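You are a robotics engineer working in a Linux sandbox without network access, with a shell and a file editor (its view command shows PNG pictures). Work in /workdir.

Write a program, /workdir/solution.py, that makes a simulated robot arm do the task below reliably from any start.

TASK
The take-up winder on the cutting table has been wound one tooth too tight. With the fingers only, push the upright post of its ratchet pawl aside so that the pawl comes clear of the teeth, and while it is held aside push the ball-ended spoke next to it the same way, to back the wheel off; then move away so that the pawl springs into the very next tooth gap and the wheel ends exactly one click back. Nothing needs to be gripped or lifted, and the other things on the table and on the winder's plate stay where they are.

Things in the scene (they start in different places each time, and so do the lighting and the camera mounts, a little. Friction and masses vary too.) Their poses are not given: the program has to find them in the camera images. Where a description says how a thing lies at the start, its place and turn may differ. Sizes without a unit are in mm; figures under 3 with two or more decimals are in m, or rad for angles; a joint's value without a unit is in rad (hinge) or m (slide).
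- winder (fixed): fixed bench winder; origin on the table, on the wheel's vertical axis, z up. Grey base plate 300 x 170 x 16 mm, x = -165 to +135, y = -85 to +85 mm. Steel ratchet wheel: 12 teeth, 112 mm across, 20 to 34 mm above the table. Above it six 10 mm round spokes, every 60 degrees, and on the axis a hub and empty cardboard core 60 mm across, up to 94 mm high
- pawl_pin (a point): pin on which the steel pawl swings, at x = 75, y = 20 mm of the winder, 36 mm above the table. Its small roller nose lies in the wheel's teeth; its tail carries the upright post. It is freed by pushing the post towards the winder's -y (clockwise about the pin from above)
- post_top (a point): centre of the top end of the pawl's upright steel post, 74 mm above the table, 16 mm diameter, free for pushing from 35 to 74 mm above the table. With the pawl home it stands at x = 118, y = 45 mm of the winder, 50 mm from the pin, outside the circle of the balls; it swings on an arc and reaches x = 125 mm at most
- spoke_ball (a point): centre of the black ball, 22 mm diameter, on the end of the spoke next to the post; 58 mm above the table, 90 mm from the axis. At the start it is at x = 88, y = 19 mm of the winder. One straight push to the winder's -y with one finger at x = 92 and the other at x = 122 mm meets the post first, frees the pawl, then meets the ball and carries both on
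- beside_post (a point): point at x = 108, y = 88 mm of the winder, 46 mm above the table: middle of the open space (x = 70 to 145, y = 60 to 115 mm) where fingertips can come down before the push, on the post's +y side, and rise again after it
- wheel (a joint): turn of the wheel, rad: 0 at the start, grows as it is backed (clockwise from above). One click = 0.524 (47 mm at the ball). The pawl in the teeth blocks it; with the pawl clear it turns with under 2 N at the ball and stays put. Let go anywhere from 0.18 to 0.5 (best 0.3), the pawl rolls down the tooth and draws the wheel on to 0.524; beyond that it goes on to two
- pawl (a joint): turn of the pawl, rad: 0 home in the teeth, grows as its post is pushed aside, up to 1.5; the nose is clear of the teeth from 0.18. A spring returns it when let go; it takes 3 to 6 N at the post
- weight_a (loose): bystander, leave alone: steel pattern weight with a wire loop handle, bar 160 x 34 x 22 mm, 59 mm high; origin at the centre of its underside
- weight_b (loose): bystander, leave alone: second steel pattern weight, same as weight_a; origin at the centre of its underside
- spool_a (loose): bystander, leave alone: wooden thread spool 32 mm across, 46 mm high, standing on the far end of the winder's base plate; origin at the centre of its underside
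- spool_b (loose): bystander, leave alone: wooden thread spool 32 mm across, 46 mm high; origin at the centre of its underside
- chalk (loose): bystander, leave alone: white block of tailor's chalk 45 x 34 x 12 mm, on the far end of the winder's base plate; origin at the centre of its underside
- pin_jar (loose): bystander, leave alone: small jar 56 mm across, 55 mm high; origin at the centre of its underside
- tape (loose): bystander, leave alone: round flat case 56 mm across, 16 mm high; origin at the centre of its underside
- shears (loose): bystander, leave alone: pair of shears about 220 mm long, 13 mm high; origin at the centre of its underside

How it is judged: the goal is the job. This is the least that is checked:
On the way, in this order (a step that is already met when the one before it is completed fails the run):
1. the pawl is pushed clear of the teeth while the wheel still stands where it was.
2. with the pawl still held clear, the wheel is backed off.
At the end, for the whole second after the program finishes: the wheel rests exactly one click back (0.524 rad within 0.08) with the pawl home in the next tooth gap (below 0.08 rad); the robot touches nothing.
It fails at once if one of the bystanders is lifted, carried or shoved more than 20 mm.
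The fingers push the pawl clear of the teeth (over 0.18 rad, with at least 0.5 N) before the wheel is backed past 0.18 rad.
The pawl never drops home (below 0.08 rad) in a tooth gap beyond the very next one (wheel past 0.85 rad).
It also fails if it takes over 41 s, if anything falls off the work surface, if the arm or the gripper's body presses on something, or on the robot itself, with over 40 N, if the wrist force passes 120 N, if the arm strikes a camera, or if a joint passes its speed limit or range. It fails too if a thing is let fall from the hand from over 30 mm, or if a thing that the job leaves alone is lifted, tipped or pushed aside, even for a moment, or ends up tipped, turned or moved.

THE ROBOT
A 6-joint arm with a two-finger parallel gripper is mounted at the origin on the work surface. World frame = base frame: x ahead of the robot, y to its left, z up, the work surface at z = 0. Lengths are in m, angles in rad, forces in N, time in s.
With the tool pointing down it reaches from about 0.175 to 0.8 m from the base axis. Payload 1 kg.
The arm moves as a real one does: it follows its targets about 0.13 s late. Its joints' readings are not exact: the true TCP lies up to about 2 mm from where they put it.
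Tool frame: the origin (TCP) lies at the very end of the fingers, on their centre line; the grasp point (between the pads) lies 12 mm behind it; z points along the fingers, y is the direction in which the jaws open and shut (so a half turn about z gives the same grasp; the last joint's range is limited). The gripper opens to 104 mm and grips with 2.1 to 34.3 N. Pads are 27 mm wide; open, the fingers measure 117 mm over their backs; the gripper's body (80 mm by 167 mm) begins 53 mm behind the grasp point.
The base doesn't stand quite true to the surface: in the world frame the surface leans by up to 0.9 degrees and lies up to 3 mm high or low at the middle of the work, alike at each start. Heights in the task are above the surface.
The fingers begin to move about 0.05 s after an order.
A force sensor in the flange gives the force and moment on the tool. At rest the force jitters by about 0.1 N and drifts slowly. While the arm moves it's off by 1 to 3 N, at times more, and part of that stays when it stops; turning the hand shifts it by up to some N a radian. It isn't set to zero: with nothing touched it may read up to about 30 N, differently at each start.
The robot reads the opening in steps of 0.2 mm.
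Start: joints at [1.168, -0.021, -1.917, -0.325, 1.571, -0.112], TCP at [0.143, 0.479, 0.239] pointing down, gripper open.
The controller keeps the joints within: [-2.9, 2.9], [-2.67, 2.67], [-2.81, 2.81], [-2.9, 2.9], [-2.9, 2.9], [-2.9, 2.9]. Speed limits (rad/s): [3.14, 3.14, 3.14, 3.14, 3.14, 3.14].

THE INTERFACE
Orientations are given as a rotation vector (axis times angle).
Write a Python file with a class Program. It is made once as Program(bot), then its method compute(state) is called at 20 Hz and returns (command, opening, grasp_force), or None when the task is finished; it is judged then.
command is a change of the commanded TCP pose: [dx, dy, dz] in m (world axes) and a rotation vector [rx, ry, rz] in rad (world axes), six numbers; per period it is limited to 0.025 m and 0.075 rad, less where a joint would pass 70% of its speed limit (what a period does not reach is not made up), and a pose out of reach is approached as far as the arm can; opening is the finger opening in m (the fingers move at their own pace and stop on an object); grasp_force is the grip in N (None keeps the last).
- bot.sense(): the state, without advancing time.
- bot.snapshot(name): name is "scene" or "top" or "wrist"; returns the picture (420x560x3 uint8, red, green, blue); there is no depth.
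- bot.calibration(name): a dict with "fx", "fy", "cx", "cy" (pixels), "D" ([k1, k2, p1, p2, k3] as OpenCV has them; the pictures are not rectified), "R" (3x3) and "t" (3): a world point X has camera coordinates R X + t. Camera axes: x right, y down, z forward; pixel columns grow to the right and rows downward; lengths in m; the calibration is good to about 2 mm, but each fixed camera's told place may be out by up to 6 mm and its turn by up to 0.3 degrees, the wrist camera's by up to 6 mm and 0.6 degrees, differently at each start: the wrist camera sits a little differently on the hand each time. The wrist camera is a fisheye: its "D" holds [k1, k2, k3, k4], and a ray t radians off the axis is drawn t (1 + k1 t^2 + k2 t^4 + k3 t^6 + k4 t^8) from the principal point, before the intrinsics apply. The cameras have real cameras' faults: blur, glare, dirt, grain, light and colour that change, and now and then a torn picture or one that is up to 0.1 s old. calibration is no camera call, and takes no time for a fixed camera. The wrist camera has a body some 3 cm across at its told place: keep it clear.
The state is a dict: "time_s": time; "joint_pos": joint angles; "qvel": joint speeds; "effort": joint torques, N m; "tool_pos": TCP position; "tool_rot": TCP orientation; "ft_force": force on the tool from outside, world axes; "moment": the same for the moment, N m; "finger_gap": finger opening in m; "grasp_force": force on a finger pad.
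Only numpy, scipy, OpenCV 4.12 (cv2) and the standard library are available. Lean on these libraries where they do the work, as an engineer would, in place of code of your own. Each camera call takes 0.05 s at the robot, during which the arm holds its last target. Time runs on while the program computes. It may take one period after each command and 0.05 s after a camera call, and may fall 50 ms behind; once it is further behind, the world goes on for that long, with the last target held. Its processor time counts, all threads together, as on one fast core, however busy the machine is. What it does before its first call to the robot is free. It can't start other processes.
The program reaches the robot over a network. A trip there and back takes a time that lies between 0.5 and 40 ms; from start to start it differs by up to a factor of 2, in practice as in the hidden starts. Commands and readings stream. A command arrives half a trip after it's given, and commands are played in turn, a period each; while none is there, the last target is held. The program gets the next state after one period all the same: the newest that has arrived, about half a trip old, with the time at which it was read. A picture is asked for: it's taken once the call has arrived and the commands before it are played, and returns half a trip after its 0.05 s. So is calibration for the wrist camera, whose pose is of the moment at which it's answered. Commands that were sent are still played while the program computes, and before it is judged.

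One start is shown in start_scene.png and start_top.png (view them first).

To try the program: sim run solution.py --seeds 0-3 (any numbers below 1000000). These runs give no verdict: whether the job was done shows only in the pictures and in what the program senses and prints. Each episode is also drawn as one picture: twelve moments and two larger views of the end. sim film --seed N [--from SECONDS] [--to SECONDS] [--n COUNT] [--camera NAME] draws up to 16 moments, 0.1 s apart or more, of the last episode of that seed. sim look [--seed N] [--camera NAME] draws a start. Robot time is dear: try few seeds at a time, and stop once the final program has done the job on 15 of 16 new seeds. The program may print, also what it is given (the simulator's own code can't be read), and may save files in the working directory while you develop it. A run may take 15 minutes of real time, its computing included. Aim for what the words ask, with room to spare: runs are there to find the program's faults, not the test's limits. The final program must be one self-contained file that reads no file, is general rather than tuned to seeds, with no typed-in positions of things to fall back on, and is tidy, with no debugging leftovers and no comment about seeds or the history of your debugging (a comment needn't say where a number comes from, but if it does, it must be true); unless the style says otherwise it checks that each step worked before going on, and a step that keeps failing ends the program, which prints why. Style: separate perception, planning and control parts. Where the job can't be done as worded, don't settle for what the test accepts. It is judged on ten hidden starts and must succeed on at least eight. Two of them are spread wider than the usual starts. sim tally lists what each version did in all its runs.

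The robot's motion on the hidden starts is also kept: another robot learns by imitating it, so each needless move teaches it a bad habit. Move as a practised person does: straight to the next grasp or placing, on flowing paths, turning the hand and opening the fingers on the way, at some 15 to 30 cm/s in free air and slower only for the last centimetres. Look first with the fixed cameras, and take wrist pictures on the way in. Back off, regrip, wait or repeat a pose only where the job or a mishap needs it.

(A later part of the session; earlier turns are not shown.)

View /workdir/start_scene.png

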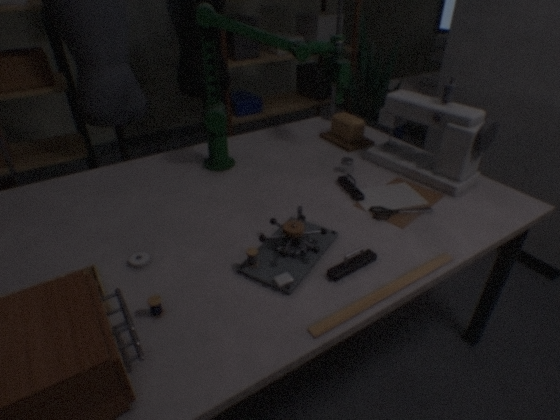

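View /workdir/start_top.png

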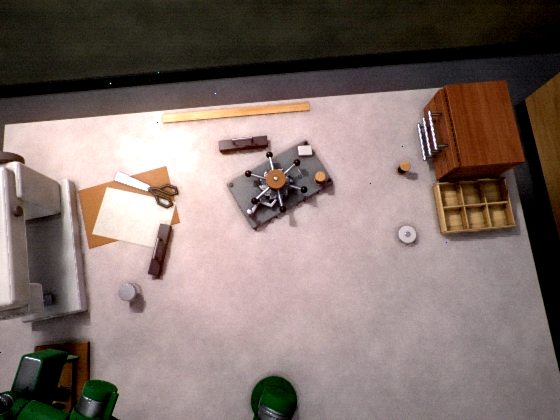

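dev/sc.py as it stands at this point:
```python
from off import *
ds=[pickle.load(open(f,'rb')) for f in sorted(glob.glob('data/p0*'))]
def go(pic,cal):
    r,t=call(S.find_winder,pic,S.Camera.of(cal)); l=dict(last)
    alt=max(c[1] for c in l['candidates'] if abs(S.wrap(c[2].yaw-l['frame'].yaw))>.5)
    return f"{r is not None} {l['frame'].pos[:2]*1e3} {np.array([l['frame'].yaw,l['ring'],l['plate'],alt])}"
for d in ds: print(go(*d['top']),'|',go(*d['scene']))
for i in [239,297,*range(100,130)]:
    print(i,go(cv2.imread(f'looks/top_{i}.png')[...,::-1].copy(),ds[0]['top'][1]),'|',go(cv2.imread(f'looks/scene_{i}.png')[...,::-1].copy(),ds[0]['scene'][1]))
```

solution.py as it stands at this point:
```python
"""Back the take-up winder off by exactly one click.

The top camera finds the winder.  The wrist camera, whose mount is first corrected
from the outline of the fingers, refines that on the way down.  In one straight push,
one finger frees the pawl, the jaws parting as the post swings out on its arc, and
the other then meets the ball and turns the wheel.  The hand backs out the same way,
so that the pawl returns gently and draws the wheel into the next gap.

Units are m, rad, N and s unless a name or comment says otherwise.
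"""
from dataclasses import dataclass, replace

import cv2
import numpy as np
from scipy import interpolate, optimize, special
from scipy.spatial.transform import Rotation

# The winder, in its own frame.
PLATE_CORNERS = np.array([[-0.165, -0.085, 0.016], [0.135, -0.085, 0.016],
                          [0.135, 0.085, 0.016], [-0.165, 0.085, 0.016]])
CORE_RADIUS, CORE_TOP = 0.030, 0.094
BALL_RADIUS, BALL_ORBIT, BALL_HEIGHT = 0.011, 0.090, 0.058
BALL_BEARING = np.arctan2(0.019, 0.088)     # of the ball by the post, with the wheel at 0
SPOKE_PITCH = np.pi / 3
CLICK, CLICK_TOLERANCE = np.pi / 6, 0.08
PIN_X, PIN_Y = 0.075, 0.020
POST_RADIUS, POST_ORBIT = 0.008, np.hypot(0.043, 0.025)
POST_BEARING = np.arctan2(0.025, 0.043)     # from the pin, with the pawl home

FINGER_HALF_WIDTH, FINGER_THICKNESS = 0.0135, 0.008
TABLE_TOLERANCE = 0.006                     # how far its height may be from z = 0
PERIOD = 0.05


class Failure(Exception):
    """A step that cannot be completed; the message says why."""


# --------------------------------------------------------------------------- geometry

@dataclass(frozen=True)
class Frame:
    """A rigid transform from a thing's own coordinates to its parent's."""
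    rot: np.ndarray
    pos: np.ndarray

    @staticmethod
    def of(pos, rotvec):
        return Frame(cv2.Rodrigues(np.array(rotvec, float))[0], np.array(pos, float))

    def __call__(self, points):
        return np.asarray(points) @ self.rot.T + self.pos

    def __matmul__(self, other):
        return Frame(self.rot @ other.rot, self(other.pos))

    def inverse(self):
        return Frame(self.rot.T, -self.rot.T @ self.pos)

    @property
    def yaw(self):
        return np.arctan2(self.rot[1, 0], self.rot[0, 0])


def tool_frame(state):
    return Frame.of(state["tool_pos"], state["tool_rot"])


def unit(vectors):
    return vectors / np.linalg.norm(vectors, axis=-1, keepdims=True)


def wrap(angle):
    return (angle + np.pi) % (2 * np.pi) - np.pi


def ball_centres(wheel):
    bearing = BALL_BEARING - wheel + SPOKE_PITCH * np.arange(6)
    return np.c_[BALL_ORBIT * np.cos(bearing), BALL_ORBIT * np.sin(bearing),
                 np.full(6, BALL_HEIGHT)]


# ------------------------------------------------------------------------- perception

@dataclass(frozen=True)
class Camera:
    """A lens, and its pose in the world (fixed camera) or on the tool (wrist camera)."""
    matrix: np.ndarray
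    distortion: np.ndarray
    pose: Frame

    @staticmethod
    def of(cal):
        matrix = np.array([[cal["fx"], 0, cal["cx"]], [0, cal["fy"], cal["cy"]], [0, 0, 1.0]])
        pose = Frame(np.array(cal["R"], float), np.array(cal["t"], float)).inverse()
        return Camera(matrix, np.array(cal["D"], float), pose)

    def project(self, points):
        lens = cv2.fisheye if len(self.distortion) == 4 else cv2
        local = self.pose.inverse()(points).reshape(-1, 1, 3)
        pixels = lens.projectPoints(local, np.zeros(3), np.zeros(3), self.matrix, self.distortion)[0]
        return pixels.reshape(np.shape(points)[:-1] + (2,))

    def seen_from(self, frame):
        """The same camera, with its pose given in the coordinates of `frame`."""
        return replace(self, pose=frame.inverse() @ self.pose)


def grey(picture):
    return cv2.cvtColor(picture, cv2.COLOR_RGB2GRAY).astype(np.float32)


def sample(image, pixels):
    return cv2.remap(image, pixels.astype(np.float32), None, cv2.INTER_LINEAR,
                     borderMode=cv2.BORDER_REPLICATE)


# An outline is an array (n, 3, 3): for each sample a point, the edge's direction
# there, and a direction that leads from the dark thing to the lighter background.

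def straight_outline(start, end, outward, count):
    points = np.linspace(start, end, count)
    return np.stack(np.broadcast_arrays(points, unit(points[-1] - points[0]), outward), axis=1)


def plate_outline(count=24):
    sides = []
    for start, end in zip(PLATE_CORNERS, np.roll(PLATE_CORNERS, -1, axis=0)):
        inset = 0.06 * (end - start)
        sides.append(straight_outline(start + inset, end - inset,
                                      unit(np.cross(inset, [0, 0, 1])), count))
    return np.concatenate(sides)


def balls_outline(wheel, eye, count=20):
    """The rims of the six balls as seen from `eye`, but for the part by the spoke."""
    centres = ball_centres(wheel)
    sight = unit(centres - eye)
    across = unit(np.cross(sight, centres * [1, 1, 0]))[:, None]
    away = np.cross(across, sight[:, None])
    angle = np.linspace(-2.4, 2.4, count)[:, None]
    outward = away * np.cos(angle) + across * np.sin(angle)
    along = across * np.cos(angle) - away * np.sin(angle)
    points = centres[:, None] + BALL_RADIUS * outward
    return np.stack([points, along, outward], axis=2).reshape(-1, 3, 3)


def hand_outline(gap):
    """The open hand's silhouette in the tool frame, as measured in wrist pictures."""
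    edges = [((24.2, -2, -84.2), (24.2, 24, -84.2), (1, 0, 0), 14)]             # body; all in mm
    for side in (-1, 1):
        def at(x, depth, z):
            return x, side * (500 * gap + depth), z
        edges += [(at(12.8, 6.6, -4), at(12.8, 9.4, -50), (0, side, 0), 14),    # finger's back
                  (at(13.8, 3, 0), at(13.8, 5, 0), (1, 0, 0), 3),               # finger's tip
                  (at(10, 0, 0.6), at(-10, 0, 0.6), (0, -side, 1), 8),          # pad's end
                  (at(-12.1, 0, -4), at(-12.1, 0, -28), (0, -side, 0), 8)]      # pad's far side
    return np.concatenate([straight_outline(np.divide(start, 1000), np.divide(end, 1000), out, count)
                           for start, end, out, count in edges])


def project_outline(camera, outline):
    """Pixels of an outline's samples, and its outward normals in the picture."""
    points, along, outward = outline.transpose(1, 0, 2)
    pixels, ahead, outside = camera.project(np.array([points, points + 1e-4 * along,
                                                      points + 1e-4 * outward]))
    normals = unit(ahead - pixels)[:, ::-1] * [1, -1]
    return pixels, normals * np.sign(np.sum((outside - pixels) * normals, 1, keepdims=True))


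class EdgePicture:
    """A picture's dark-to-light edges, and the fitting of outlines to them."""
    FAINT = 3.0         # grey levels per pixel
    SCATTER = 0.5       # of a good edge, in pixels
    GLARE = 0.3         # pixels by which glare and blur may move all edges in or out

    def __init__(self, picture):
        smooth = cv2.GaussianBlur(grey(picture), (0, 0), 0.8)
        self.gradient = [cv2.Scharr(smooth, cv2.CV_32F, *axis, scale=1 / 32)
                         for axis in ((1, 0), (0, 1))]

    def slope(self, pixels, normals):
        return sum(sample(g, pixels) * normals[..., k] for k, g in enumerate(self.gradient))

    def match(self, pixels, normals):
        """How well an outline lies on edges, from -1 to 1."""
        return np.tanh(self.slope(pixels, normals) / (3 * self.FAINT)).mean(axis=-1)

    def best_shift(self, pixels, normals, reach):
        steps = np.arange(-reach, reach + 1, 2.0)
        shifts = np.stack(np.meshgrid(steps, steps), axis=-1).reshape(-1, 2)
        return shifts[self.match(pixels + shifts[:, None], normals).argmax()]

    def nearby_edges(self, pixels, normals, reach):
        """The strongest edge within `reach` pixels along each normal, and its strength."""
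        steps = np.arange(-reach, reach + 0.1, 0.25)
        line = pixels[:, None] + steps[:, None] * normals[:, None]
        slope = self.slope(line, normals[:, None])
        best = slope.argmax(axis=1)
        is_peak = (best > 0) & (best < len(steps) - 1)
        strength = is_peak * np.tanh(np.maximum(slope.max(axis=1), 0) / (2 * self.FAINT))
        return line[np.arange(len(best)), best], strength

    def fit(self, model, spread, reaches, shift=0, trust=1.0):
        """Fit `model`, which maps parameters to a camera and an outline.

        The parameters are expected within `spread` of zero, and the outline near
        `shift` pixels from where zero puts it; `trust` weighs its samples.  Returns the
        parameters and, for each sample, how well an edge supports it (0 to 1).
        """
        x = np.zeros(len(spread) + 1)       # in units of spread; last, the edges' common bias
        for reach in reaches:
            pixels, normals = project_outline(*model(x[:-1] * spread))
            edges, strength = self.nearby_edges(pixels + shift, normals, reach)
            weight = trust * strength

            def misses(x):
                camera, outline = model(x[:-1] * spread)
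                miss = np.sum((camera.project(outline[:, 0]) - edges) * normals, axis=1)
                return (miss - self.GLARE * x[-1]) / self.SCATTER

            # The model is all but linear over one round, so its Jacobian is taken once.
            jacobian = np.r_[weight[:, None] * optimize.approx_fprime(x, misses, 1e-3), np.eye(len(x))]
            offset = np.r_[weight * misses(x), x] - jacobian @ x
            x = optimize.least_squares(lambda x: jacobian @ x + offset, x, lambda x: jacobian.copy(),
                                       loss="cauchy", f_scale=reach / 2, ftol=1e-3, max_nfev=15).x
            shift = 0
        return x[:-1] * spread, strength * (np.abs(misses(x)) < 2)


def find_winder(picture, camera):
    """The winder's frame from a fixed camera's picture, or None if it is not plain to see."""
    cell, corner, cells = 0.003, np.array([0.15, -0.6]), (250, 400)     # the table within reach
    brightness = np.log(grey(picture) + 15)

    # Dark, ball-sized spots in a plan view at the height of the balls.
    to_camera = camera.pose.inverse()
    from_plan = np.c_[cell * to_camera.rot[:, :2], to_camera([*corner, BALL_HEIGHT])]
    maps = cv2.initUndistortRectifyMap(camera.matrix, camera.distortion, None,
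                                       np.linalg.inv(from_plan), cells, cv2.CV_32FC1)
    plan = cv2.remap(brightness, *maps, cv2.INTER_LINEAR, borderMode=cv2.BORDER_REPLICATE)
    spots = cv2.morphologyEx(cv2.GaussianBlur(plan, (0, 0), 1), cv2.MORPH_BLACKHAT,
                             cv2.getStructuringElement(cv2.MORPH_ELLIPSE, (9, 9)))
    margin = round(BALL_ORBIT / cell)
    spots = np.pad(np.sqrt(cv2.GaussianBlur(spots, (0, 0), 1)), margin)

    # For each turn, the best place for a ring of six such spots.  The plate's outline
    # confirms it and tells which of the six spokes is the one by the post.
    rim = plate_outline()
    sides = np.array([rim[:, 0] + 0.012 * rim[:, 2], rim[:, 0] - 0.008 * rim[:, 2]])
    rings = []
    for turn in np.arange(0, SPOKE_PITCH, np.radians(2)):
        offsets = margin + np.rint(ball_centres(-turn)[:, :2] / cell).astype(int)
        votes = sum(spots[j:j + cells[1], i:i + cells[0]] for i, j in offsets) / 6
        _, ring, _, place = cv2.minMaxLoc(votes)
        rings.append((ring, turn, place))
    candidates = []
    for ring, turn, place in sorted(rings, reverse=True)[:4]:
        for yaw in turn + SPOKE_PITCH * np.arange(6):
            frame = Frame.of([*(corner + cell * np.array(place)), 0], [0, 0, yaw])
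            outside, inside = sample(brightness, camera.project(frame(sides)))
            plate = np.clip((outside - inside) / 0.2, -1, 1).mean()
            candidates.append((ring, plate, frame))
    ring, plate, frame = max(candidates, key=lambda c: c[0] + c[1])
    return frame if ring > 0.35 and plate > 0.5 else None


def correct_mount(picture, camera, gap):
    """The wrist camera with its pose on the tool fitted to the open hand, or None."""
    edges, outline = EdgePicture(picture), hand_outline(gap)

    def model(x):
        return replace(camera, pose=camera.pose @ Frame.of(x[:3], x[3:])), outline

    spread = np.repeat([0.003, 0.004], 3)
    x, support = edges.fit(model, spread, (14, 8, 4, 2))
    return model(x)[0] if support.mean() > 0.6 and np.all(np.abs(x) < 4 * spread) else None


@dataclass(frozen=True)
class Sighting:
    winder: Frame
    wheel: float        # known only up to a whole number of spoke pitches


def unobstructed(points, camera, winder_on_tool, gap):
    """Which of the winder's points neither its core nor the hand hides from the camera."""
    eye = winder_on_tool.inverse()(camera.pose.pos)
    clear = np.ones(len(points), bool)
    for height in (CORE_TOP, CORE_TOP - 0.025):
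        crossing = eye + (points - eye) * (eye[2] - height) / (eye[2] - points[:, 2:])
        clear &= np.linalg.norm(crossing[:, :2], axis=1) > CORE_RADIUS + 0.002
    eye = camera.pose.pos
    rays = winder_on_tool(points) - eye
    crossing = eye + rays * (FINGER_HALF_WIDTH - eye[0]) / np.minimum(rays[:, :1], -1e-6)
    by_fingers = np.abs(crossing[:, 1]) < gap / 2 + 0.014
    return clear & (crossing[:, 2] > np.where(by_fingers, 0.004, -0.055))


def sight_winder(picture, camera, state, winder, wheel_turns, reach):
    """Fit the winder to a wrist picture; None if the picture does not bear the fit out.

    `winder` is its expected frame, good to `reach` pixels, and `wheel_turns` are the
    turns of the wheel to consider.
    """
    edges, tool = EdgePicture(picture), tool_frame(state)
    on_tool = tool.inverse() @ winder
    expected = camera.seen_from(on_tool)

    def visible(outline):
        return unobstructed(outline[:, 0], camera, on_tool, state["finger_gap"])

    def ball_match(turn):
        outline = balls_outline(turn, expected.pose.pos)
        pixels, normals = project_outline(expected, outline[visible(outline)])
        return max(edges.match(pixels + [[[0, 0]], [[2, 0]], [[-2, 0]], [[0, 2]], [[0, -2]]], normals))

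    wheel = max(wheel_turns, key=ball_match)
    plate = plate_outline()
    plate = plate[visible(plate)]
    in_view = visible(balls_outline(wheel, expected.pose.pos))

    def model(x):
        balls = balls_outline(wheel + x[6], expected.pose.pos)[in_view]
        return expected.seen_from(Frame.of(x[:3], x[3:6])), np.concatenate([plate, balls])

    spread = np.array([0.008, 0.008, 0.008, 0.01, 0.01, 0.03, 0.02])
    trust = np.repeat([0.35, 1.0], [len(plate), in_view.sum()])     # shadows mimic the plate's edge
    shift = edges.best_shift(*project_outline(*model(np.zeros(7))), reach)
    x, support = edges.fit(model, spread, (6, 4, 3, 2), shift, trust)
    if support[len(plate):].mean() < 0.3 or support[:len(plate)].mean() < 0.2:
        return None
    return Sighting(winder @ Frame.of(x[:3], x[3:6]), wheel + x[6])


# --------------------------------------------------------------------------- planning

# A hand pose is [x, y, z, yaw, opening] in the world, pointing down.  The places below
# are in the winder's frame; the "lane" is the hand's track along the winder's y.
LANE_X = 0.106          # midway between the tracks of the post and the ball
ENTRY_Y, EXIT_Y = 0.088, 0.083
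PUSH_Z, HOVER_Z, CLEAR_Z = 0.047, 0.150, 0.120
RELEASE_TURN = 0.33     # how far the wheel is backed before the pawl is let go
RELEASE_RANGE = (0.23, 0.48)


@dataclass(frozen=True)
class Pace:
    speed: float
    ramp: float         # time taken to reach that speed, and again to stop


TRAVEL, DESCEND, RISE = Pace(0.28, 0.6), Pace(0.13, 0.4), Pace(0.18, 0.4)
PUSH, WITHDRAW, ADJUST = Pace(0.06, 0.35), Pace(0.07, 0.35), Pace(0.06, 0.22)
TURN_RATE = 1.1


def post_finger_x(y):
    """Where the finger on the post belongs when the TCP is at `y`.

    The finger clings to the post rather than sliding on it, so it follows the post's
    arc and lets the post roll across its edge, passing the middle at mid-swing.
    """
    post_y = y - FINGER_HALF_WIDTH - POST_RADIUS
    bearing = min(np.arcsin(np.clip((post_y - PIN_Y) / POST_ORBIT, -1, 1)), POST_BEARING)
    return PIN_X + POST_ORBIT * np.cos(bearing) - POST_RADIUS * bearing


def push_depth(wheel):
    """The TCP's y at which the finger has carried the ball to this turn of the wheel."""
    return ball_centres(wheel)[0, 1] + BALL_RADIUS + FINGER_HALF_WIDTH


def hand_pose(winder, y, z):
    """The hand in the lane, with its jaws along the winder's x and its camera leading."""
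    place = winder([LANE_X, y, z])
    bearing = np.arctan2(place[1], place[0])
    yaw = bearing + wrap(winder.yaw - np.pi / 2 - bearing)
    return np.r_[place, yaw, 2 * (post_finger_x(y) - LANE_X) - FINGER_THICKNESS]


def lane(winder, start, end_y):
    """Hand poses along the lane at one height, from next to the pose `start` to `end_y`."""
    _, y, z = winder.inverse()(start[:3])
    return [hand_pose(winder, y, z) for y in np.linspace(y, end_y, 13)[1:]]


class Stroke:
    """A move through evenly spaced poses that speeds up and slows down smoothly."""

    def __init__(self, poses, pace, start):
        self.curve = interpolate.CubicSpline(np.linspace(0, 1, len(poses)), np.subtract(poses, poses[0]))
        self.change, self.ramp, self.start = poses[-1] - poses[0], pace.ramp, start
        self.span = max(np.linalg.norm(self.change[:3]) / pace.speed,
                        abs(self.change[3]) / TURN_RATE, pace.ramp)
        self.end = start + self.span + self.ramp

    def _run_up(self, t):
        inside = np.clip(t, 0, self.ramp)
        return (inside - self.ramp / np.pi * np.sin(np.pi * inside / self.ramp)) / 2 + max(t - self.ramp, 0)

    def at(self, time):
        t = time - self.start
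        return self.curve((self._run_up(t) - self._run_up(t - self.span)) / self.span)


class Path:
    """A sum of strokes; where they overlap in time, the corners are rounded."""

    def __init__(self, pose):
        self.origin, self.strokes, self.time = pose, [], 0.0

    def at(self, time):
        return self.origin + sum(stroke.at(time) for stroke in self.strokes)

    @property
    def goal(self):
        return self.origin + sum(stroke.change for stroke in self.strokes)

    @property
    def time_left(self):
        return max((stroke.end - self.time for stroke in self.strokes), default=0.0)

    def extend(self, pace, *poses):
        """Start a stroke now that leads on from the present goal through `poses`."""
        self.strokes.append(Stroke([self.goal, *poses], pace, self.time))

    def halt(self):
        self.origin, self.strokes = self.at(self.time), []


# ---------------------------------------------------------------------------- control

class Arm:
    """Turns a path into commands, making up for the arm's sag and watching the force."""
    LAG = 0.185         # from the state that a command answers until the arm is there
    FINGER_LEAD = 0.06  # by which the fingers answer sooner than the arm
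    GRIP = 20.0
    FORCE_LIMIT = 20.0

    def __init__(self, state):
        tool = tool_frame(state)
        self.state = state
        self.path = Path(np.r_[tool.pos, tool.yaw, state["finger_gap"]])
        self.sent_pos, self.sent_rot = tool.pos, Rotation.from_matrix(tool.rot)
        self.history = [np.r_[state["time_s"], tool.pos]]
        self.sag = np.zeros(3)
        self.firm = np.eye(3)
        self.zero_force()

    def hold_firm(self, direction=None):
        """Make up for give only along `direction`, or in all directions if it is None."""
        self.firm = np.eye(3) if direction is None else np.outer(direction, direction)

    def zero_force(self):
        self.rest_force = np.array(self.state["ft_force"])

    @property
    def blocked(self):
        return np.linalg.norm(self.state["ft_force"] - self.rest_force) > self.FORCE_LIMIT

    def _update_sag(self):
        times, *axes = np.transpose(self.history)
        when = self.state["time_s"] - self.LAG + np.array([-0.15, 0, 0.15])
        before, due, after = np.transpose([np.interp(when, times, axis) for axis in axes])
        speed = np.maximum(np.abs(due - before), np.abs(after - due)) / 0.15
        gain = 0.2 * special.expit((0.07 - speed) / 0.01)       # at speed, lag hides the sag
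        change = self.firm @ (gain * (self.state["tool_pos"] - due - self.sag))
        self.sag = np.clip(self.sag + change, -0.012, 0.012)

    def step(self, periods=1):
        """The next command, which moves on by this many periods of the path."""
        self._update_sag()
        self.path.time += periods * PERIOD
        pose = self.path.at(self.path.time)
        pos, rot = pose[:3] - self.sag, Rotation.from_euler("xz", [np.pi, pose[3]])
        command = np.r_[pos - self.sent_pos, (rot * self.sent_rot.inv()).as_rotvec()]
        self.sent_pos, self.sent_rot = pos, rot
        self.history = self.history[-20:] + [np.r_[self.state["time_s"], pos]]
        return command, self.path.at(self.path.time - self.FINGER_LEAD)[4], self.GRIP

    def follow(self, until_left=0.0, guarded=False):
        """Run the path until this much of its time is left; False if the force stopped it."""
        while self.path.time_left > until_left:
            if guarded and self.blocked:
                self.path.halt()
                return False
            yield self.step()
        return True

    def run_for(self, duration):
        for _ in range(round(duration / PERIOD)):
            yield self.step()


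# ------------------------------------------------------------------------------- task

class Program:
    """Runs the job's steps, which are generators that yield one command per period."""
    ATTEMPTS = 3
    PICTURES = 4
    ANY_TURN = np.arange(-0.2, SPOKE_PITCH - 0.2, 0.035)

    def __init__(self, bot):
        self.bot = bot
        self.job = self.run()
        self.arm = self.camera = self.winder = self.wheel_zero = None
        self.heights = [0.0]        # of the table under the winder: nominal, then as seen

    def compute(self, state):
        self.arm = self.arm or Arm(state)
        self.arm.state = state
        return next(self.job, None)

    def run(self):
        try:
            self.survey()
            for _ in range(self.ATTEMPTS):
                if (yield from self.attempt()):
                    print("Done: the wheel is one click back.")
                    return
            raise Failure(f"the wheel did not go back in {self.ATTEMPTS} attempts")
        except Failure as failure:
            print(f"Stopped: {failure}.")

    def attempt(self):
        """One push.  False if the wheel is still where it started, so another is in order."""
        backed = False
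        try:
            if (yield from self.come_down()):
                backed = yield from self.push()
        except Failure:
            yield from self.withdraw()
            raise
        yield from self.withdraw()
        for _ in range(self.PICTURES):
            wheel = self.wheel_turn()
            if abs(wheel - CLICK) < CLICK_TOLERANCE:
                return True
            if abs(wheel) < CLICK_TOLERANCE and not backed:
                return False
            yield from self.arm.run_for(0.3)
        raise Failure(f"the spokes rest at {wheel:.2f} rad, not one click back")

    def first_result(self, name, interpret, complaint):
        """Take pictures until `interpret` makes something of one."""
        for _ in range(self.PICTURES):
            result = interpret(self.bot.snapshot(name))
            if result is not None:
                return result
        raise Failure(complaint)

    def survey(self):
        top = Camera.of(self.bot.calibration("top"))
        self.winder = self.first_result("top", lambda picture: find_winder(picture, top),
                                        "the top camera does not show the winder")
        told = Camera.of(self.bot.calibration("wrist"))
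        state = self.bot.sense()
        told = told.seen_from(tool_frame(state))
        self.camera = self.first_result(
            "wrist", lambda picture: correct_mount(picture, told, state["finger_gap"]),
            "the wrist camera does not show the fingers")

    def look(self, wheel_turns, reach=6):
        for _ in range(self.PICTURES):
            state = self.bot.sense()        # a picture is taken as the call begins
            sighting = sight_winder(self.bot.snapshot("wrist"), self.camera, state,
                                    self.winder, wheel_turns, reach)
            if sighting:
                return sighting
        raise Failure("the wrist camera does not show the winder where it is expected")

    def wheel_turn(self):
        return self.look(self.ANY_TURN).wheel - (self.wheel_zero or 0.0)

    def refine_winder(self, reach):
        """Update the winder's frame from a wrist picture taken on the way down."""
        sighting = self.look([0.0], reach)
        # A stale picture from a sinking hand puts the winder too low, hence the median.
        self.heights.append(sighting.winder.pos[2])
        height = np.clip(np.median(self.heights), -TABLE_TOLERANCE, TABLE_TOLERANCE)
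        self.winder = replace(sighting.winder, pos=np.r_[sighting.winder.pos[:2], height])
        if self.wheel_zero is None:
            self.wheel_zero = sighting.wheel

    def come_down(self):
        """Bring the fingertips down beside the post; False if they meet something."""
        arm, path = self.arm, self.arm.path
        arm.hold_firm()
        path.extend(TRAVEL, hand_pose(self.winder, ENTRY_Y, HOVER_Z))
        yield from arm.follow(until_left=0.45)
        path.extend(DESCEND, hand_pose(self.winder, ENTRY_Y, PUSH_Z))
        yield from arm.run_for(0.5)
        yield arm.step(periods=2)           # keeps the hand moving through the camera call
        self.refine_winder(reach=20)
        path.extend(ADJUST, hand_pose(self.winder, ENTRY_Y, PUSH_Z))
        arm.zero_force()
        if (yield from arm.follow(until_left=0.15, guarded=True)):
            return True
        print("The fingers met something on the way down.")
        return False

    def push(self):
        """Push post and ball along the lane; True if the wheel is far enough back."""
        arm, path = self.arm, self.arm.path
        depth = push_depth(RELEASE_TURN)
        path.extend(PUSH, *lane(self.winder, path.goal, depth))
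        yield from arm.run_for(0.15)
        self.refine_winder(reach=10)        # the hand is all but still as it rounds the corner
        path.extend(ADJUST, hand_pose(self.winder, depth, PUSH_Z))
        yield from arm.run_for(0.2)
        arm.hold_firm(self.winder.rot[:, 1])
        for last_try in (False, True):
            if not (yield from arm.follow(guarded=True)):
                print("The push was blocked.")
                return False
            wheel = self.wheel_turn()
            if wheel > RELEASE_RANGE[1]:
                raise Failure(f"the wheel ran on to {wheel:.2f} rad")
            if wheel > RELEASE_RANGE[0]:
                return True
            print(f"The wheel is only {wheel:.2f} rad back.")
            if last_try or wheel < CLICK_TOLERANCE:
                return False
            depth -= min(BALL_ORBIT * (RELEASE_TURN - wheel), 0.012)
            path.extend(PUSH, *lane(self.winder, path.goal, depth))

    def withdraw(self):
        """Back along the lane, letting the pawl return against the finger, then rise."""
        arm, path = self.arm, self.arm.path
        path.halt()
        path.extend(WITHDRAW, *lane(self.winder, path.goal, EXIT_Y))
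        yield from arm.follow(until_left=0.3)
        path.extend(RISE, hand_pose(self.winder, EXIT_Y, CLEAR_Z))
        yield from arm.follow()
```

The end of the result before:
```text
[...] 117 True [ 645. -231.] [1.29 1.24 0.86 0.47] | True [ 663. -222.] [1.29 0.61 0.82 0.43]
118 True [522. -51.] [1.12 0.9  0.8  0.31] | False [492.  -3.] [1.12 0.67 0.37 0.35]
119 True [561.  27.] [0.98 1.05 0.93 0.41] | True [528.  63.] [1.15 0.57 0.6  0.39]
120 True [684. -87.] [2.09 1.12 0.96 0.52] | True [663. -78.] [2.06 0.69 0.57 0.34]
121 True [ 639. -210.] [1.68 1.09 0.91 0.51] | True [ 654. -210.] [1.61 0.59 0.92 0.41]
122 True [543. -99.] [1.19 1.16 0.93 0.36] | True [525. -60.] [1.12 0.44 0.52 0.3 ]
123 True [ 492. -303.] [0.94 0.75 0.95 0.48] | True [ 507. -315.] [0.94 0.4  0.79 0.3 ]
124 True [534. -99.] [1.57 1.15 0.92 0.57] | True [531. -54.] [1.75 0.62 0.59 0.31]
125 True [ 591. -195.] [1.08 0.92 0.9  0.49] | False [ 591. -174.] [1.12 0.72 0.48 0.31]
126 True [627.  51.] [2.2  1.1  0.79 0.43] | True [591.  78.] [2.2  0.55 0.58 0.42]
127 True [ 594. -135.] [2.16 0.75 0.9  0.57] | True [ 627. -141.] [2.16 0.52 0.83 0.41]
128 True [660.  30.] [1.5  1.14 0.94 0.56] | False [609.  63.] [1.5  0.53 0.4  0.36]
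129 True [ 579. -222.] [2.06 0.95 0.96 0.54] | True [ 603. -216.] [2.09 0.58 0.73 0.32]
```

```bash
cd /workdir; python3 - <<'E'
s=open('solution.py').read()
def rep(a,b):
    global s
    assert s.count(a)==1,a
    s=s.replace(a,b)
rep("    return frame if ring > 0.35 and plate > 0.5 else None\n",
'''    rival = max(c[1] for c in candidates if abs(wrap(c[2].yaw - frame.yaw)) > SPOKE_PITCH / 2)
    return frame if ring > 0.35 and plate > max(0.4, rival + 0.15) else None
''')
rep('''    spread = np.repeat([0.003, 0.004], 3)
    x, support = edges.fit(model, spread, (14, 8, 4, 2))
    return model(x)[0] if support.mean() > 0.6 and np.all(np.abs(x) < 4 * spread) else None
''','''    x, support = edges.fit(model, np.repeat([0.003, 0.004], 3), (14, 8, 4, 2))
    return model(x)[0] if support.mean() > 0.6 and np.linalg.norm(x[:3]) < 0.012 else None
''')
rep('''    if support[len(plate):].mean() < 0.3 or support[:len(plate)].mean() < 0.2:
''','''    of_plate, of_balls = (part.mean() for part in np.split(support, [len(plate)]))
    if of_balls < 0.3 or of_plate + of_balls < 0.7:
''')
a=s.index("    def first_result"); b=s.index("    def look(")
s=s[:a]+'''    def survey(self):
        """Before moving: find the winder, and correct the wrist camera's mount."""
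        for name in ("top", "scene", "top", "scene"):
            self.winder = find_winder(self.bot.snapshot(name), Camera.of(self.bot.calibration(name)))
            if self.winder:
                break
        else:
            raise Failure("neither fixed camera shows the winder")

        told = Camera.of(self.bot.calibration("wrist"))
        state = self.bot.sense()
        told = told.seen_from(tool_frame(state))
        for _ in range(self.PICTURES):
            self.camera = correct_mount(self.bot.snapshot("wrist"), told, state["finger_gap"])
            if self.camera:
                return
        raise Failure("the wrist camera does not show the fingers")

'''+s[b:]
rep("The top camera finds","A fixed camera finds")
open('solution.py','w').write(s)
E
export OPENBLAS_NUM_THREADS=1; python3 dev/off2.py | head -120 | grep False; python3 dev/sc.py | grep 239; cat solution.py
```

```text
239 False [ 0.51 -0.2 ] [-2.02  0.82  0.15  0.14] 0.028 | True [ 0.64 -4.03  2.45  0.15  0.04  0.16] 1.0 0.02
239 False [ 513. -201.] [-2.02  0.82  0.15  0.14] | True [ 513. -198.] [1.26 0.51 0.75 0.36]
"""Back the take-up winder off by exactly one click.

A fixed camera finds the winder.  The wrist camera, whose mount is first corrected
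from the outline of the fingers, refines that on the way down.  In one straight push,
one finger frees the pawl, the jaws parting as the post swings out on its arc, and
the other then meets the ball and turns the wheel.  The hand backs out the same way,
so that the pawl returns gently and draws the wheel into the next gap.

Units are m, rad, N and s unless a name or comment says otherwise.
"""
from dataclasses import dataclass, replace

import cv2
import numpy as np
from scipy import interpolate, optimize, special
from scipy.spatial.transform import Rotation

# The winder, in its own frame.
PLATE_CORNERS = np.array([[-0.165, -0.085, 0.016], [0.135, -0.085, 0.016],
                          [0.135, 0.085, 0.016], [-0.165, 0.085, 0.016]])
CORE_RADIUS, CORE_TOP = 0.030, 0.094
BALL_RADIUS, BALL_ORBIT, BALL_HEIGHT = 0.011, 0.090, 0.058
BALL_BEARING = np.arctan2(0.019, 0.088)     # of the ball by the post, with the wheel at 0
SPOKE_PITCH = np.pi / 3
CLICK, CLICK_TOLERANCE = np.pi / 6, 0.08
PIN_X, PIN_Y = 0.075, 0.020
POST_RADIUS, POST_ORBIT = 0.008, np.hypot(0.043, 0.025)
POST_BEARING = np.arctan2(0.025, 0.043)     # from the pin, with the pawl home

FINGER_HALF_WIDTH, FINGER_THICKNESS = 0.0135, 0.008
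TABLE_TOLERANCE = 0.006                     # how far its height may be from z = 0
PERIOD = 0.05


class Failure(Exception):
    """A step that cannot be completed; the message says why."""


# --------------------------------------------------------------------------- geometry

@dataclass(frozen=True)
class Frame:
    """A rigid transform from a thing's own coordinates to its parent's."""
    rot: np.ndarray
    pos: np.ndarray

    @staticmethod
    def of(pos, rotvec):
        return Frame(cv2.Rodrigues(np.array(rotvec, float))[0], np.array(pos, float))

    def __call__(self, points):
        return np.asarray(points) @ self.rot.T + self.pos

    def __matmul__(self, other):
        return Frame(self.rot @ other.rot, self(other.pos))

    def inverse(self):
        return Frame(self.rot.T, -self.rot.T @ self.pos)

    @property
    def yaw(self):
        return np.arctan2(self.rot[1, 0], self.rot[0, 0])


def tool_frame(state):
    return Frame.of(state["tool_pos"], state["tool_rot"])


def unit(vectors):
    return vectors / np.linalg.norm(vectors, axis=-1, keepdims=True)


def wrap(angle):
    return (angle + np.pi) % (2 * np.pi) - np.pi


def ball_centres(wheel):
    bearing = BALL_BEARING - wheel + SPOKE_PITCH * np.arange(6)
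    return np.c_[BALL_ORBIT * np.cos(bearing), BALL_ORBIT * np.sin(bearing),
                 np.full(6, BALL_HEIGHT)]


# ------------------------------------------------------------------------- perception

@dataclass(frozen=True)
class Camera:
    """A lens, and its pose in the world (fixed camera) or on the tool (wrist camera)."""
    matrix: np.ndarray
    distortion: np.ndarray
    pose: Frame

    @staticmethod
    def of(cal):
        matrix = np.array([[cal["fx"], 0, cal["cx"]], [0, cal["fy"], cal["cy"]], [0, 0, 1.0]])
        pose = Frame(np.array(cal["R"], float), np.array(cal["t"], float)).inverse()
        return Camera(matrix, np.array(cal["D"], float), pose)

    def project(self, points):
        lens = cv2.fisheye if len(self.distortion) == 4 else cv2
        local = self.pose.inverse()(points).reshape(-1, 1, 3)
        pixels = lens.projectPoints(local, np.zeros(3), np.zeros(3), self.matrix, self.distortion)[0]
        return pixels.reshape(np.shape(points)[:-1] + (2,))

    def seen_from(self, frame):
        """The same camera, with its pose given in the coordinates of `frame`."""
        return replace(self, pose=frame.inverse() @ self.pose)


def grey(picture):
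    return cv2.cvtColor(picture, cv2.COLOR_RGB2GRAY).astype(np.float32)


def sample(image, pixels):
    return cv2.remap(image, pixels.astype(np.float32), None, cv2.INTER_LINEAR,
                     borderMode=cv2.BORDER_REPLICATE)


# An outline is an array (n, 3, 3): for each sample a point, the edge's direction
# there, and a direction that leads from the dark thing to the lighter background.

def straight_outline(start, end, outward, count):
    points = np.linspace(start, end, count)
    return np.stack(np.broadcast_arrays(points, unit(points[-1] - points[0]), outward), axis=1)


def plate_outline(count=24):
    sides = []
    for start, end in zip(PLATE_CORNERS, np.roll(PLATE_CORNERS, -1, axis=0)):
        inset = 0.06 * (end - start)
        sides.append(straight_outline(start + inset, end - inset,
                                      unit(np.cross(inset, [0, 0, 1])), count))
    return np.concatenate(sides)


def balls_outline(wheel, eye, count=20):
    """The rims of the six balls as seen from `eye`, but for the part by the spoke."""
    centres = ball_centres(wheel)
    sight = unit(centres - eye)
    across = unit(np.cross(sight, centres * [1, 1, 0]))[:, None]
    away = np.cross(across, sight[:, None])
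    angle = np.linspace(-2.4, 2.4, count)[:, None]
    outward = away * np.cos(angle) + across * np.sin(angle)
    along = across * np.cos(angle) - away * np.sin(angle)
    points = centres[:, None] + BALL_RADIUS * outward
    return np.stack([points, along, outward], axis=2).reshape(-1, 3, 3)


def hand_outline(gap):
    """The open hand's silhouette in the tool frame, as measured in wrist pictures."""
    edges = [((24.2, -2, -84.2), (24.2, 24, -84.2), (1, 0, 0), 14)]             # body; all in mm
    for side in (-1, 1):
        def at(x, depth, z):
            return x, side * (500 * gap + depth), z
        edges += [(at(12.8, 6.6, -4), at(12.8, 9.4, -50), (0, side, 0), 14),    # finger's back
                  (at(13.8, 3, 0), at(13.8, 5, 0), (1, 0, 0), 3),               # finger's tip
                  (at(10, 0, 0.6), at(-10, 0, 0.6), (0, -side, 1), 8),          # pad's end
                  (at(-12.1, 0, -4), at(-12.1, 0, -28), (0, -side, 0), 8)]      # pad's far side
    return np.concatenate([straight_outline(np.divide(start, 1000), np.divide(end, 1000), out, count)
                           for start, end, out, count in edges])


def project_outline(camera, outline):
    """Pixels of an outline's samples, and its outward normals in the picture."""
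    points, along, outward = outline.transpose(1, 0, 2)
    pixels, ahead, outside = camera.project(np.array([points, points + 1e-4 * along,
                                                      points + 1e-4 * outward]))
    normals = unit(ahead - pixels)[:, ::-1] * [1, -1]
    return pixels, normals * np.sign(np.sum((outside - pixels) * normals, 1, keepdims=True))


class EdgePicture:
    """A picture's dark-to-light edges, and the fitting of outlines to them."""
    FAINT = 3.0         # grey levels per pixel
    SCATTER = 0.5       # of a good edge, in pixels
    GLARE = 0.3         # pixels by which glare and blur may move all edges in or out

    def __init__(self, picture):
        smooth = cv2.GaussianBlur(grey(picture), (0, 0), 0.8)
        self.gradient = [cv2.Scharr(smooth, cv2.CV_32F, *axis, scale=1 / 32)
                         for axis in ((1, 0), (0, 1))]

    def slope(self, pixels, normals):
        return sum(sample(g, pixels) * normals[..., k] for k, g in enumerate(self.gradient))

    def match(self, pixels, normals):
        """How well an outline lies on edges, from -1 to 1."""
        return np.tanh(self.slope(pixels, normals) / (3 * self.FAINT)).mean(axis=-1)

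    def best_shift(self, pixels, normals, reach):
        steps = np.arange(-reach, reach + 1, 2.0)
        shifts = np.stack(np.meshgrid(steps, steps), axis=-1).reshape(-1, 2)
        return shifts[self.match(pixels + shifts[:, None], normals).argmax()]

    def nearby_edges(self, pixels, normals, reach):
        """The strongest edge within `reach` pixels along each normal, and its strength."""
        steps = np.arange(-reach, reach + 0.1, 0.25)
        line = pixels[:, None] + steps[:, None] * normals[:, None]
        slope = self.slope(line, normals[:, None])
        best = slope.argmax(axis=1)
        is_peak = (best > 0) & (best < len(steps) - 1)
        strength = is_peak * np.tanh(np.maximum(slope.max(axis=1), 0) / (2 * self.FAINT))
        return line[np.arange(len(best)), best], strength

    def fit(self, model, spread, reaches, shift=0, trust=1.0):
        """Fit `model`, which maps parameters to a camera and an outline.

        The parameters are expected within `spread` of zero, and the outline near
        `shift` pixels from where zero puts it; `trust` weighs its samples.  Returns the
        parameters and, for each sample, how well an edge supports it (0 to 1).
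        """
        x = np.zeros(len(spread) + 1)       # in units of spread; last, the edges' common bias
        for reach in reaches:
            pixels, normals = project_outline(*model(x[:-1] * spread))
            edges, strength = self.nearby_edges(pixels + shift, normals, reach)
            weight = trust * strength

            def misses(x):
                camera, outline = model(x[:-1] * spread)
                miss = np.sum((camera.project(outline[:, 0]) - edges) * normals, axis=1)
                return (miss - self.GLARE * x[-1]) / self.SCATTER

            # The model is all but linear over one round, so its Jacobian is taken once.
            jacobian = np.r_[weight[:, None] * optimize.approx_fprime(x, misses, 1e-3), np.eye(len(x))]
            offset = np.r_[weight * misses(x), x] - jacobian @ x
            x = optimize.least_squares(lambda x: jacobian @ x + offset, x, lambda x: jacobian.copy(),
                                       loss="cauchy", f_scale=reach / 2, ftol=1e-3, max_nfev=15).x
            shift = 0
        return x[:-1] * spread, strength * (np.abs(misses(x)) < 2)


def find_winder(picture, camera):
    """The winder's frame from a fixed camera's picture, or None if it is not plain to see."""
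    cell, corner, cells = 0.003, np.array([0.15, -0.6]), (250, 400)     # the table within reach
    brightness = np.log(grey(picture) + 15)

    # Dark, ball-sized spots in a plan view at the height of the balls.
    to_camera = camera.pose.inverse()
    from_plan = np.c_[cell * to_camera.rot[:, :2], to_camera([*corner, BALL_HEIGHT])]
    maps = cv2.initUndistortRectifyMap(camera.matrix, camera.distortion, None,
                                       np.linalg.inv(from_plan), cells, cv2.CV_32FC1)
    plan = cv2.remap(brightness, *maps, cv2.INTER_LINEAR, borderMode=cv2.BORDER_REPLICATE)
    spots = cv2.morphologyEx(cv2.GaussianBlur(plan, (0, 0), 1), cv2.MORPH_BLACKHAT,
                             cv2.getStructuringElement(cv2.MORPH_ELLIPSE, (9, 9)))
    margin = round(BALL_ORBIT / cell)
    spots = np.pad(np.sqrt(cv2.GaussianBlur(spots, (0, 0), 1)), margin)

    # For each turn, the best place for a ring of six such spots.  The plate's outline
    # confirms it and tells which of the six spokes is the one by the post.
    rim = plate_outline()
    sides = np.array([rim[:, 0] + 0.012 * rim[:, 2], rim[:, 0] - 0.008 * rim[:, 2]])
    rings = []
    for turn in np.arange(0, SPOKE_PITCH, np.radians(2)):
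        offsets = margin + np.rint(ball_centres(-turn)[:, :2] / cell).astype(int)
        votes = sum(spots[j:j + cells[1], i:i + cells[0]] for i, j in offsets) / 6
        _, ring, _, place = cv2.minMaxLoc(votes)
        rings.append((ring, turn, place))
    candidates = []
    for ring, turn, place in sorted(rings, reverse=True)[:4]:
        for yaw in turn + SPOKE_PITCH * np.arange(6):
            frame = Frame.of([*(corner + cell * np.array(place)), 0], [0, 0, yaw])
            outside, inside = sample(brightness, camera.project(frame(sides)))
            plate = np.clip((outside - inside) / 0.2, -1, 1).mean()
            candidates.append((ring, plate, frame))
    ring, plate, frame = max(candidates, key=lambda c: c[0] + c[1])
    rival = max(c[1] for c in candidates if abs(wrap(c[2].yaw - frame.yaw)) > SPOKE_PITCH / 2)
    return frame if ring > 0.35 and plate > max(0.4, rival + 0.15) else None


def correct_mount(picture, camera, gap):
    """The wrist camera with its pose on the tool fitted to the open hand, or None."""
    edges, outline = EdgePicture(picture), hand_outline(gap)

    def model(x):
        return replace(camera, pose=camera.pose @ Frame.of(x[:3], x[3:])), outline

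    x, support = edges.fit(model, np.repeat([0.003, 0.004], 3), (14, 8, 4, 2))
    return model(x)[0] if support.mean() > 0.6 and np.linalg.norm(x[:3]) < 0.012 else None


@dataclass(frozen=True)
class Sighting:
    winder: Frame
    wheel: float        # known only up to a whole number of spoke pitches


def unobstructed(points, camera, winder_on_tool, gap):
    """Which of the winder's points neither its core nor the hand hides from the camera."""
    eye = winder_on_tool.inverse()(camera.pose.pos)
    clear = np.ones(len(points), bool)
    for height in (CORE_TOP, CORE_TOP - 0.025):
        crossing = eye + (points - eye) * (eye[2] - height) / (eye[2] - points[:, 2:])
        clear &= np.linalg.norm(crossing[:, :2], axis=1) > CORE_RADIUS + 0.002
    eye = camera.pose.pos
    rays = winder_on_tool(points) - eye
    crossing = eye + rays * (FINGER_HALF_WIDTH - eye[0]) / np.minimum(rays[:, :1], -1e-6)
    by_fingers = np.abs(crossing[:, 1]) < gap / 2 + 0.014
    return clear & (crossing[:, 2] > np.where(by_fingers, 0.004, -0.055))


def sight_winder(picture, camera, state, winder, wheel_turns, reach):
    """Fit the winder to a wrist picture; None if the picture does not bear the fit out.

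    `winder` is its expected frame, good to `reach` pixels, and `wheel_turns` are the
    turns of the wheel to consider.
    """
    edges, tool = EdgePicture(picture), tool_frame(state)
    on_tool = tool.inverse() @ winder
    expected = camera.seen_from(on_tool)

    def visible(outline):
        return unobstructed(outline[:, 0], camera, on_tool, state["finger_gap"])

    def ball_match(turn):
        outline = balls_outline(turn, expected.pose.pos)
        pixels, normals = project_outline(expected, outline[visible(outline)])
        return max(edges.match(pixels + [[[0, 0]], [[2, 0]], [[-2, 0]], [[0, 2]], [[0, -2]]], normals))

    wheel = max(wheel_turns, key=ball_match)
    plate = plate_outline()
    plate = plate[visible(plate)]
    in_view = visible(balls_outline(wheel, expected.pose.pos))

    def model(x):
        balls = balls_outline(wheel + x[6], expected.pose.pos)[in_view]
        return expected.seen_from(Frame.of(x[:3], x[3:6])), np.concatenate([plate, balls])

    spread = np.array([0.008, 0.008, 0.008, 0.01, 0.01, 0.03, 0.02])
    trust = np.repeat([0.35, 1.0], [len(plate), in_view.sum()])     # shadows mimic the plate's edge
    shift = edges.best_shift(*project_outline(*model(np.zeros(7))), reach)
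    x, support = edges.fit(model, spread, (6, 4, 3, 2), shift, trust)
    of_plate, of_balls = (part.mean() for part in np.split(support, [len(plate)]))
    if of_balls < 0.3 or of_plate + of_balls < 0.7:
        return None
    return Sighting(winder @ Frame.of(x[:3], x[3:6]), wheel + x[6])


# --------------------------------------------------------------------------- planning

# A hand pose is [x, y, z, yaw, opening] in the world, pointing down.  The places below
# are in the winder's frame; the "lane" is the hand's track along the winder's y.
LANE_X = 0.106          # midway between the tracks of the post and the ball
ENTRY_Y, EXIT_Y = 0.088, 0.083
PUSH_Z, HOVER_Z, CLEAR_Z = 0.047, 0.150, 0.120
RELEASE_TURN = 0.33     # how far the wheel is backed before the pawl is let go
RELEASE_RANGE = (0.23, 0.48)


@dataclass(frozen=True)
class Pace:
    speed: float
    ramp: float         # time taken to reach that speed, and again to stop


TRAVEL, DESCEND, RISE = Pace(0.28, 0.6), Pace(0.13, 0.4), Pace(0.18, 0.4)
PUSH, WITHDRAW, ADJUST = Pace(0.06, 0.35), Pace(0.07, 0.35), Pace(0.06, 0.22)
TURN_RATE = 1.1


def post_finger_x(y):
    """Where the finger on the post belongs when the TCP is at `y`.

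    The finger clings to the post rather than sliding on it, so it follows the post's
    arc and lets the post roll across its edge, passing the middle at mid-swing.
    """
    post_y = y - FINGER_HALF_WIDTH - POST_RADIUS
    bearing = min(np.arcsin(np.clip((post_y - PIN_Y) / POST_ORBIT, -1, 1)), POST_BEARING)
    return PIN_X + POST_ORBIT * np.cos(bearing) - POST_RADIUS * bearing


def push_depth(wheel):
    """The TCP's y at which the finger has carried the ball to this turn of the wheel."""
    return ball_centres(wheel)[0, 1] + BALL_RADIUS + FINGER_HALF_WIDTH


def hand_pose(winder, y, z):
    """The hand in the lane, with its jaws along the winder's x and its camera leading."""
    place = winder([LANE_X, y, z])
    bearing = np.arctan2(place[1], place[0])
    yaw = bearing + wrap(winder.yaw - np.pi / 2 - bearing)
    return np.r_[place, yaw, 2 * (post_finger_x(y) - LANE_X) - FINGER_THICKNESS]


def lane(winder, start, end_y):
    """Hand poses along the lane at one height, from next to the pose `start` to `end_y`."""
    _, y, z = winder.inverse()(start[:3])
    return [hand_pose(winder, y, z) for y in np.linspace(y, end_y, 13)[1:]]


class Stroke:
    """A move through evenly spaced poses that speeds up and slows down smoothly."""

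    def __init__(self, poses, pace, start):
        self.curve = interpolate.CubicSpline(np.linspace(0, 1, len(poses)), np.subtract(poses, poses[0]))
        self.change, self.ramp, self.start = poses[-1] - poses[0], pace.ramp, start
        self.span = max(np.linalg.norm(self.change[:3]) / pace.speed,
                        abs(self.change[3]) / TURN_RATE, pace.ramp)
        self.end = start + self.span + self.ramp

    def _run_up(self, t):
        inside = np.clip(t, 0, self.ramp)
        return (inside - self.ramp / np.pi * np.sin(np.pi * inside / self.ramp)) / 2 + max(t - self.ramp, 0)

    def at(self, time):
        t = time - self.start
        return self.curve((self._run_up(t) - self._run_up(t - self.span)) / self.span)


class Path:
    """A sum of strokes; where they overlap in time, the corners are rounded."""

    def __init__(self, pose):
        self.origin, self.strokes, self.time = pose, [], 0.0

    def at(self, time):
        return self.origin + sum(stroke.at(time) for stroke in self.strokes)

    @property
    def goal(self):
        return self.origin + sum(stroke.change for stroke in self.strokes)

    @property
    def time_left(self):
        return max((stroke.end - self.time for stroke in self.strokes), default=0.0)

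    def extend(self, pace, *poses):
        """Start a stroke now that leads on from the present goal through `poses`."""
        self.strokes.append(Stroke([self.goal, *poses], pace, self.time))

    def halt(self):
        self.origin, self.strokes = self.at(self.time), []


# ---------------------------------------------------------------------------- control

class Arm:
    """Turns a path into commands, making up for the arm's sag and watching the force."""
    LAG = 0.185         # from the state that a command answers until the arm is there
    FINGER_LEAD = 0.06  # by which the fingers answer sooner than the arm
    GRIP = 20.0
    FORCE_LIMIT = 20.0

    def __init__(self, state):
        tool = tool_frame(state)
        self.state = state
        self.path = Path(np.r_[tool.pos, tool.yaw, state["finger_gap"]])
        self.sent_pos, self.sent_rot = tool.pos, Rotation.from_matrix(tool.rot)
        self.history = [np.r_[state["time_s"], tool.pos]]
        self.sag = np.zeros(3)
        self.firm = np.eye(3)
        self.zero_force()

    def hold_firm(self, direction=None):
        """Make up for give only along `direction`, or in all directions if it is None."""
        self.firm = np.eye(3) if direction is None else np.outer(direction, direction)

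    def zero_force(self):
        self.rest_force = np.array(self.state["ft_force"])

    @property
    def blocked(self):
        return np.linalg.norm(self.state["ft_force"] - self.rest_force) > self.FORCE_LIMIT

    def _update_sag(self):
        times, *axes = np.transpose(self.history)
        when = self.state["time_s"] - self.LAG + np.array([-0.15, 0, 0.15])
        before, due, after = np.transpose([np.interp(when, times, axis) for axis in axes])
        speed = np.maximum(np.abs(due - before), np.abs(after - due)) / 0.15
        gain = 0.2 * special.expit((0.07 - speed) / 0.01)       # at speed, lag hides the sag
        change = self.firm @ (gain * (self.state["tool_pos"] - due - self.sag))
        self.sag = np.clip(self.sag + change, -0.012, 0.012)

    def step(self, periods=1):
        """The next command, which moves on by this many periods of the path."""
        self._update_sag()
        self.path.time += periods * PERIOD
        pose = self.path.at(self.path.time)
        pos, rot = pose[:3] - self.sag, Rotation.from_euler("xz", [np.pi, pose[3]])
        command = np.r_[pos - self.sent_pos, (rot * self.sent_rot.inv()).as_rotvec()]
        self.sent_pos, self.sent_rot = pos, rot
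        self.history = self.history[-20:] + [np.r_[self.state["time_s"], pos]]
        return command, self.path.at(self.path.time - self.FINGER_LEAD)[4], self.GRIP

    def follow(self, until_left=0.0, guarded=False):
        """Run the path until this much of its time is left; False if the force stopped it."""
        while self.path.time_left > until_left:
            if guarded and self.blocked:
                self.path.halt()
                return False
            yield self.step()
        return True

    def run_for(self, duration):
        for _ in range(round(duration / PERIOD)):
            yield self.step()


# ------------------------------------------------------------------------------- task

class Program:
    """Runs the job's steps, which are generators that yield one command per period."""
    ATTEMPTS = 3
    PICTURES = 4
    ANY_TURN = np.arange(-0.2, SPOKE_PITCH - 0.2, 0.035)

    def __init__(self, bot):
        self.bot = bot
        self.job = self.run()
        self.arm = self.camera = self.winder = self.wheel_zero = None
        self.heights = [0.0]        # of the table under the winder: nominal, then as seen

    def compute(self, state):
        self.arm = self.arm or Arm(state)
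        self.arm.state = state
        return next(self.job, None)

    def run(self):
        try:
            self.survey()
            for _ in range(self.ATTEMPTS):
                if (yield from self.attempt()):
                    print("Done: the wheel is one click back.")
                    return
            raise Failure(f"the wheel did not go back in {self.ATTEMPTS} attempts")
        except Failure as failure:
            print(f"Stopped: {failure}.")

    def attempt(self):
        """One push.  False if the wheel is still where it started, so another is in order."""
        backed = False
        try:
            if (yield from self.come_down()):
                backed = yield from self.push()
        except Failure:
            yield from self.withdraw()
            raise
        yield from self.withdraw()
        for _ in range(self.PICTURES):
            wheel = self.wheel_turn()
            if abs(wheel - CLICK) < CLICK_TOLERANCE:
                return True
            if abs(wheel) < CLICK_TOLERANCE and not backed:
                return False
            yield from self.arm.run_for(0.3)
        raise Failure(f"the spokes rest at {wheel:.2f} rad, not one click back")

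    def survey(self):
        """Before moving: find the winder, and correct the wrist camera's mount."""
        for name in ("top", "scene", "top", "scene"):
            self.winder = find_winder(self.bot.snapshot(name), Camera.of(self.bot.calibration(name)))
            if self.winder:
                break
        else:
            raise Failure("neither fixed camera shows the winder")

        told = Camera.of(self.bot.calibration("wrist"))
        state = self.bot.sense()
        told = told.seen_from(tool_frame(state))
        for _ in range(self.PICTURES):
            self.camera = correct_mount(self.bot.snapshot("wrist"), told, state["finger_gap"])
            if self.camera:
                return
        raise Failure("the wrist camera does not show the fingers")

    def look(self, wheel_turns, reach=6):
        for _ in range(self.PICTURES):
            state = self.bot.sense()        # a picture is taken as the call begins
            sighting = sight_winder(self.bot.snapshot("wrist"), self.camera, state,
                                    self.winder, wheel_turns, reach)
            if sighting:
                return sighting
        raise Failure("the wrist camera does not show the winder where it is expected")

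    def wheel_turn(self):
        return self.look(self.ANY_TURN).wheel - (self.wheel_zero or 0.0)

    def refine_winder(self, reach):
        """Update the winder's frame from a wrist picture taken on the way down."""
        sighting = self.look([0.0], reach)
        # A stale picture from a sinking hand puts the winder too low, hence the median.
        self.heights.append(sighting.winder.pos[2])
        height = np.clip(np.median(self.heights), -TABLE_TOLERANCE, TABLE_TOLERANCE)
        self.winder = replace(sighting.winder, pos=np.r_[sighting.winder.pos[:2], height])
        if self.wheel_zero is None:
            self.wheel_zero = sighting.wheel

    def come_down(self):
        """Bring the fingertips down beside the post; False if they meet something."""
        arm, path = self.arm, self.arm.path
        arm.hold_firm()
        path.extend(TRAVEL, hand_pose(self.winder, ENTRY_Y, HOVER_Z))
        yield from arm.follow(until_left=0.45)
        path.extend(DESCEND, hand_pose(self.winder, ENTRY_Y, PUSH_Z))
        yield from arm.run_for(0.5)
        yield arm.step(periods=2)           # keeps the hand moving through the camera call
        self.refine_winder(reach=20)
        path.extend(ADJUST, hand_pose(self.winder, ENTRY_Y, PUSH_Z))
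        arm.zero_force()
        if (yield from arm.follow(until_left=0.15, guarded=True)):
            return True
        print("The fingers met something on the way down.")
        return False

    def push(self):
        """Push post and ball along the lane; True if the wheel is far enough back."""
        arm, path = self.arm, self.arm.path
        depth = push_depth(RELEASE_TURN)
        path.extend(PUSH, *lane(self.winder, path.goal, depth))
        yield from arm.run_for(0.15)
        self.refine_winder(reach=10)        # the hand is all but still as it rounds the corner
        path.extend(ADJUST, hand_pose(self.winder, depth, PUSH_Z))
        yield from arm.run_for(0.2)
        arm.hold_firm(self.winder.rot[:, 1])
        for last_try in (False, True):
            if not (yield from arm.follow(guarded=True)):
                print("The push was blocked.")
                return False
            wheel = self.wheel_turn()
            if wheel > RELEASE_RANGE[1]:
                raise Failure(f"the wheel ran on to {wheel:.2f} rad")
            if wheel > RELEASE_RANGE[0]:
                return True
            print(f"The wheel is only {wheel:.2f} rad back.")
            if last_try or wheel < CLICK_TOLERANCE:
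                return False
            depth -= min(BALL_ORBIT * (RELEASE_TURN - wheel), 0.012)
            path.extend(PUSH, *lane(self.winder, path.goal, depth))

    def withdraw(self):
        """Back along the lane, letting the pawl return against the finger, then rise."""
        arm, path = self.arm, self.arm.path
        path.halt()
        path.extend(WITHDRAW, *lane(self.winder, path.goal, EXIT_Y))
        yield from arm.follow(until_left=0.3)
        path.extend(RISE, hand_pose(self.winder, EXIT_Y, CLEAR_Z))
        yield from arm.follow()
```

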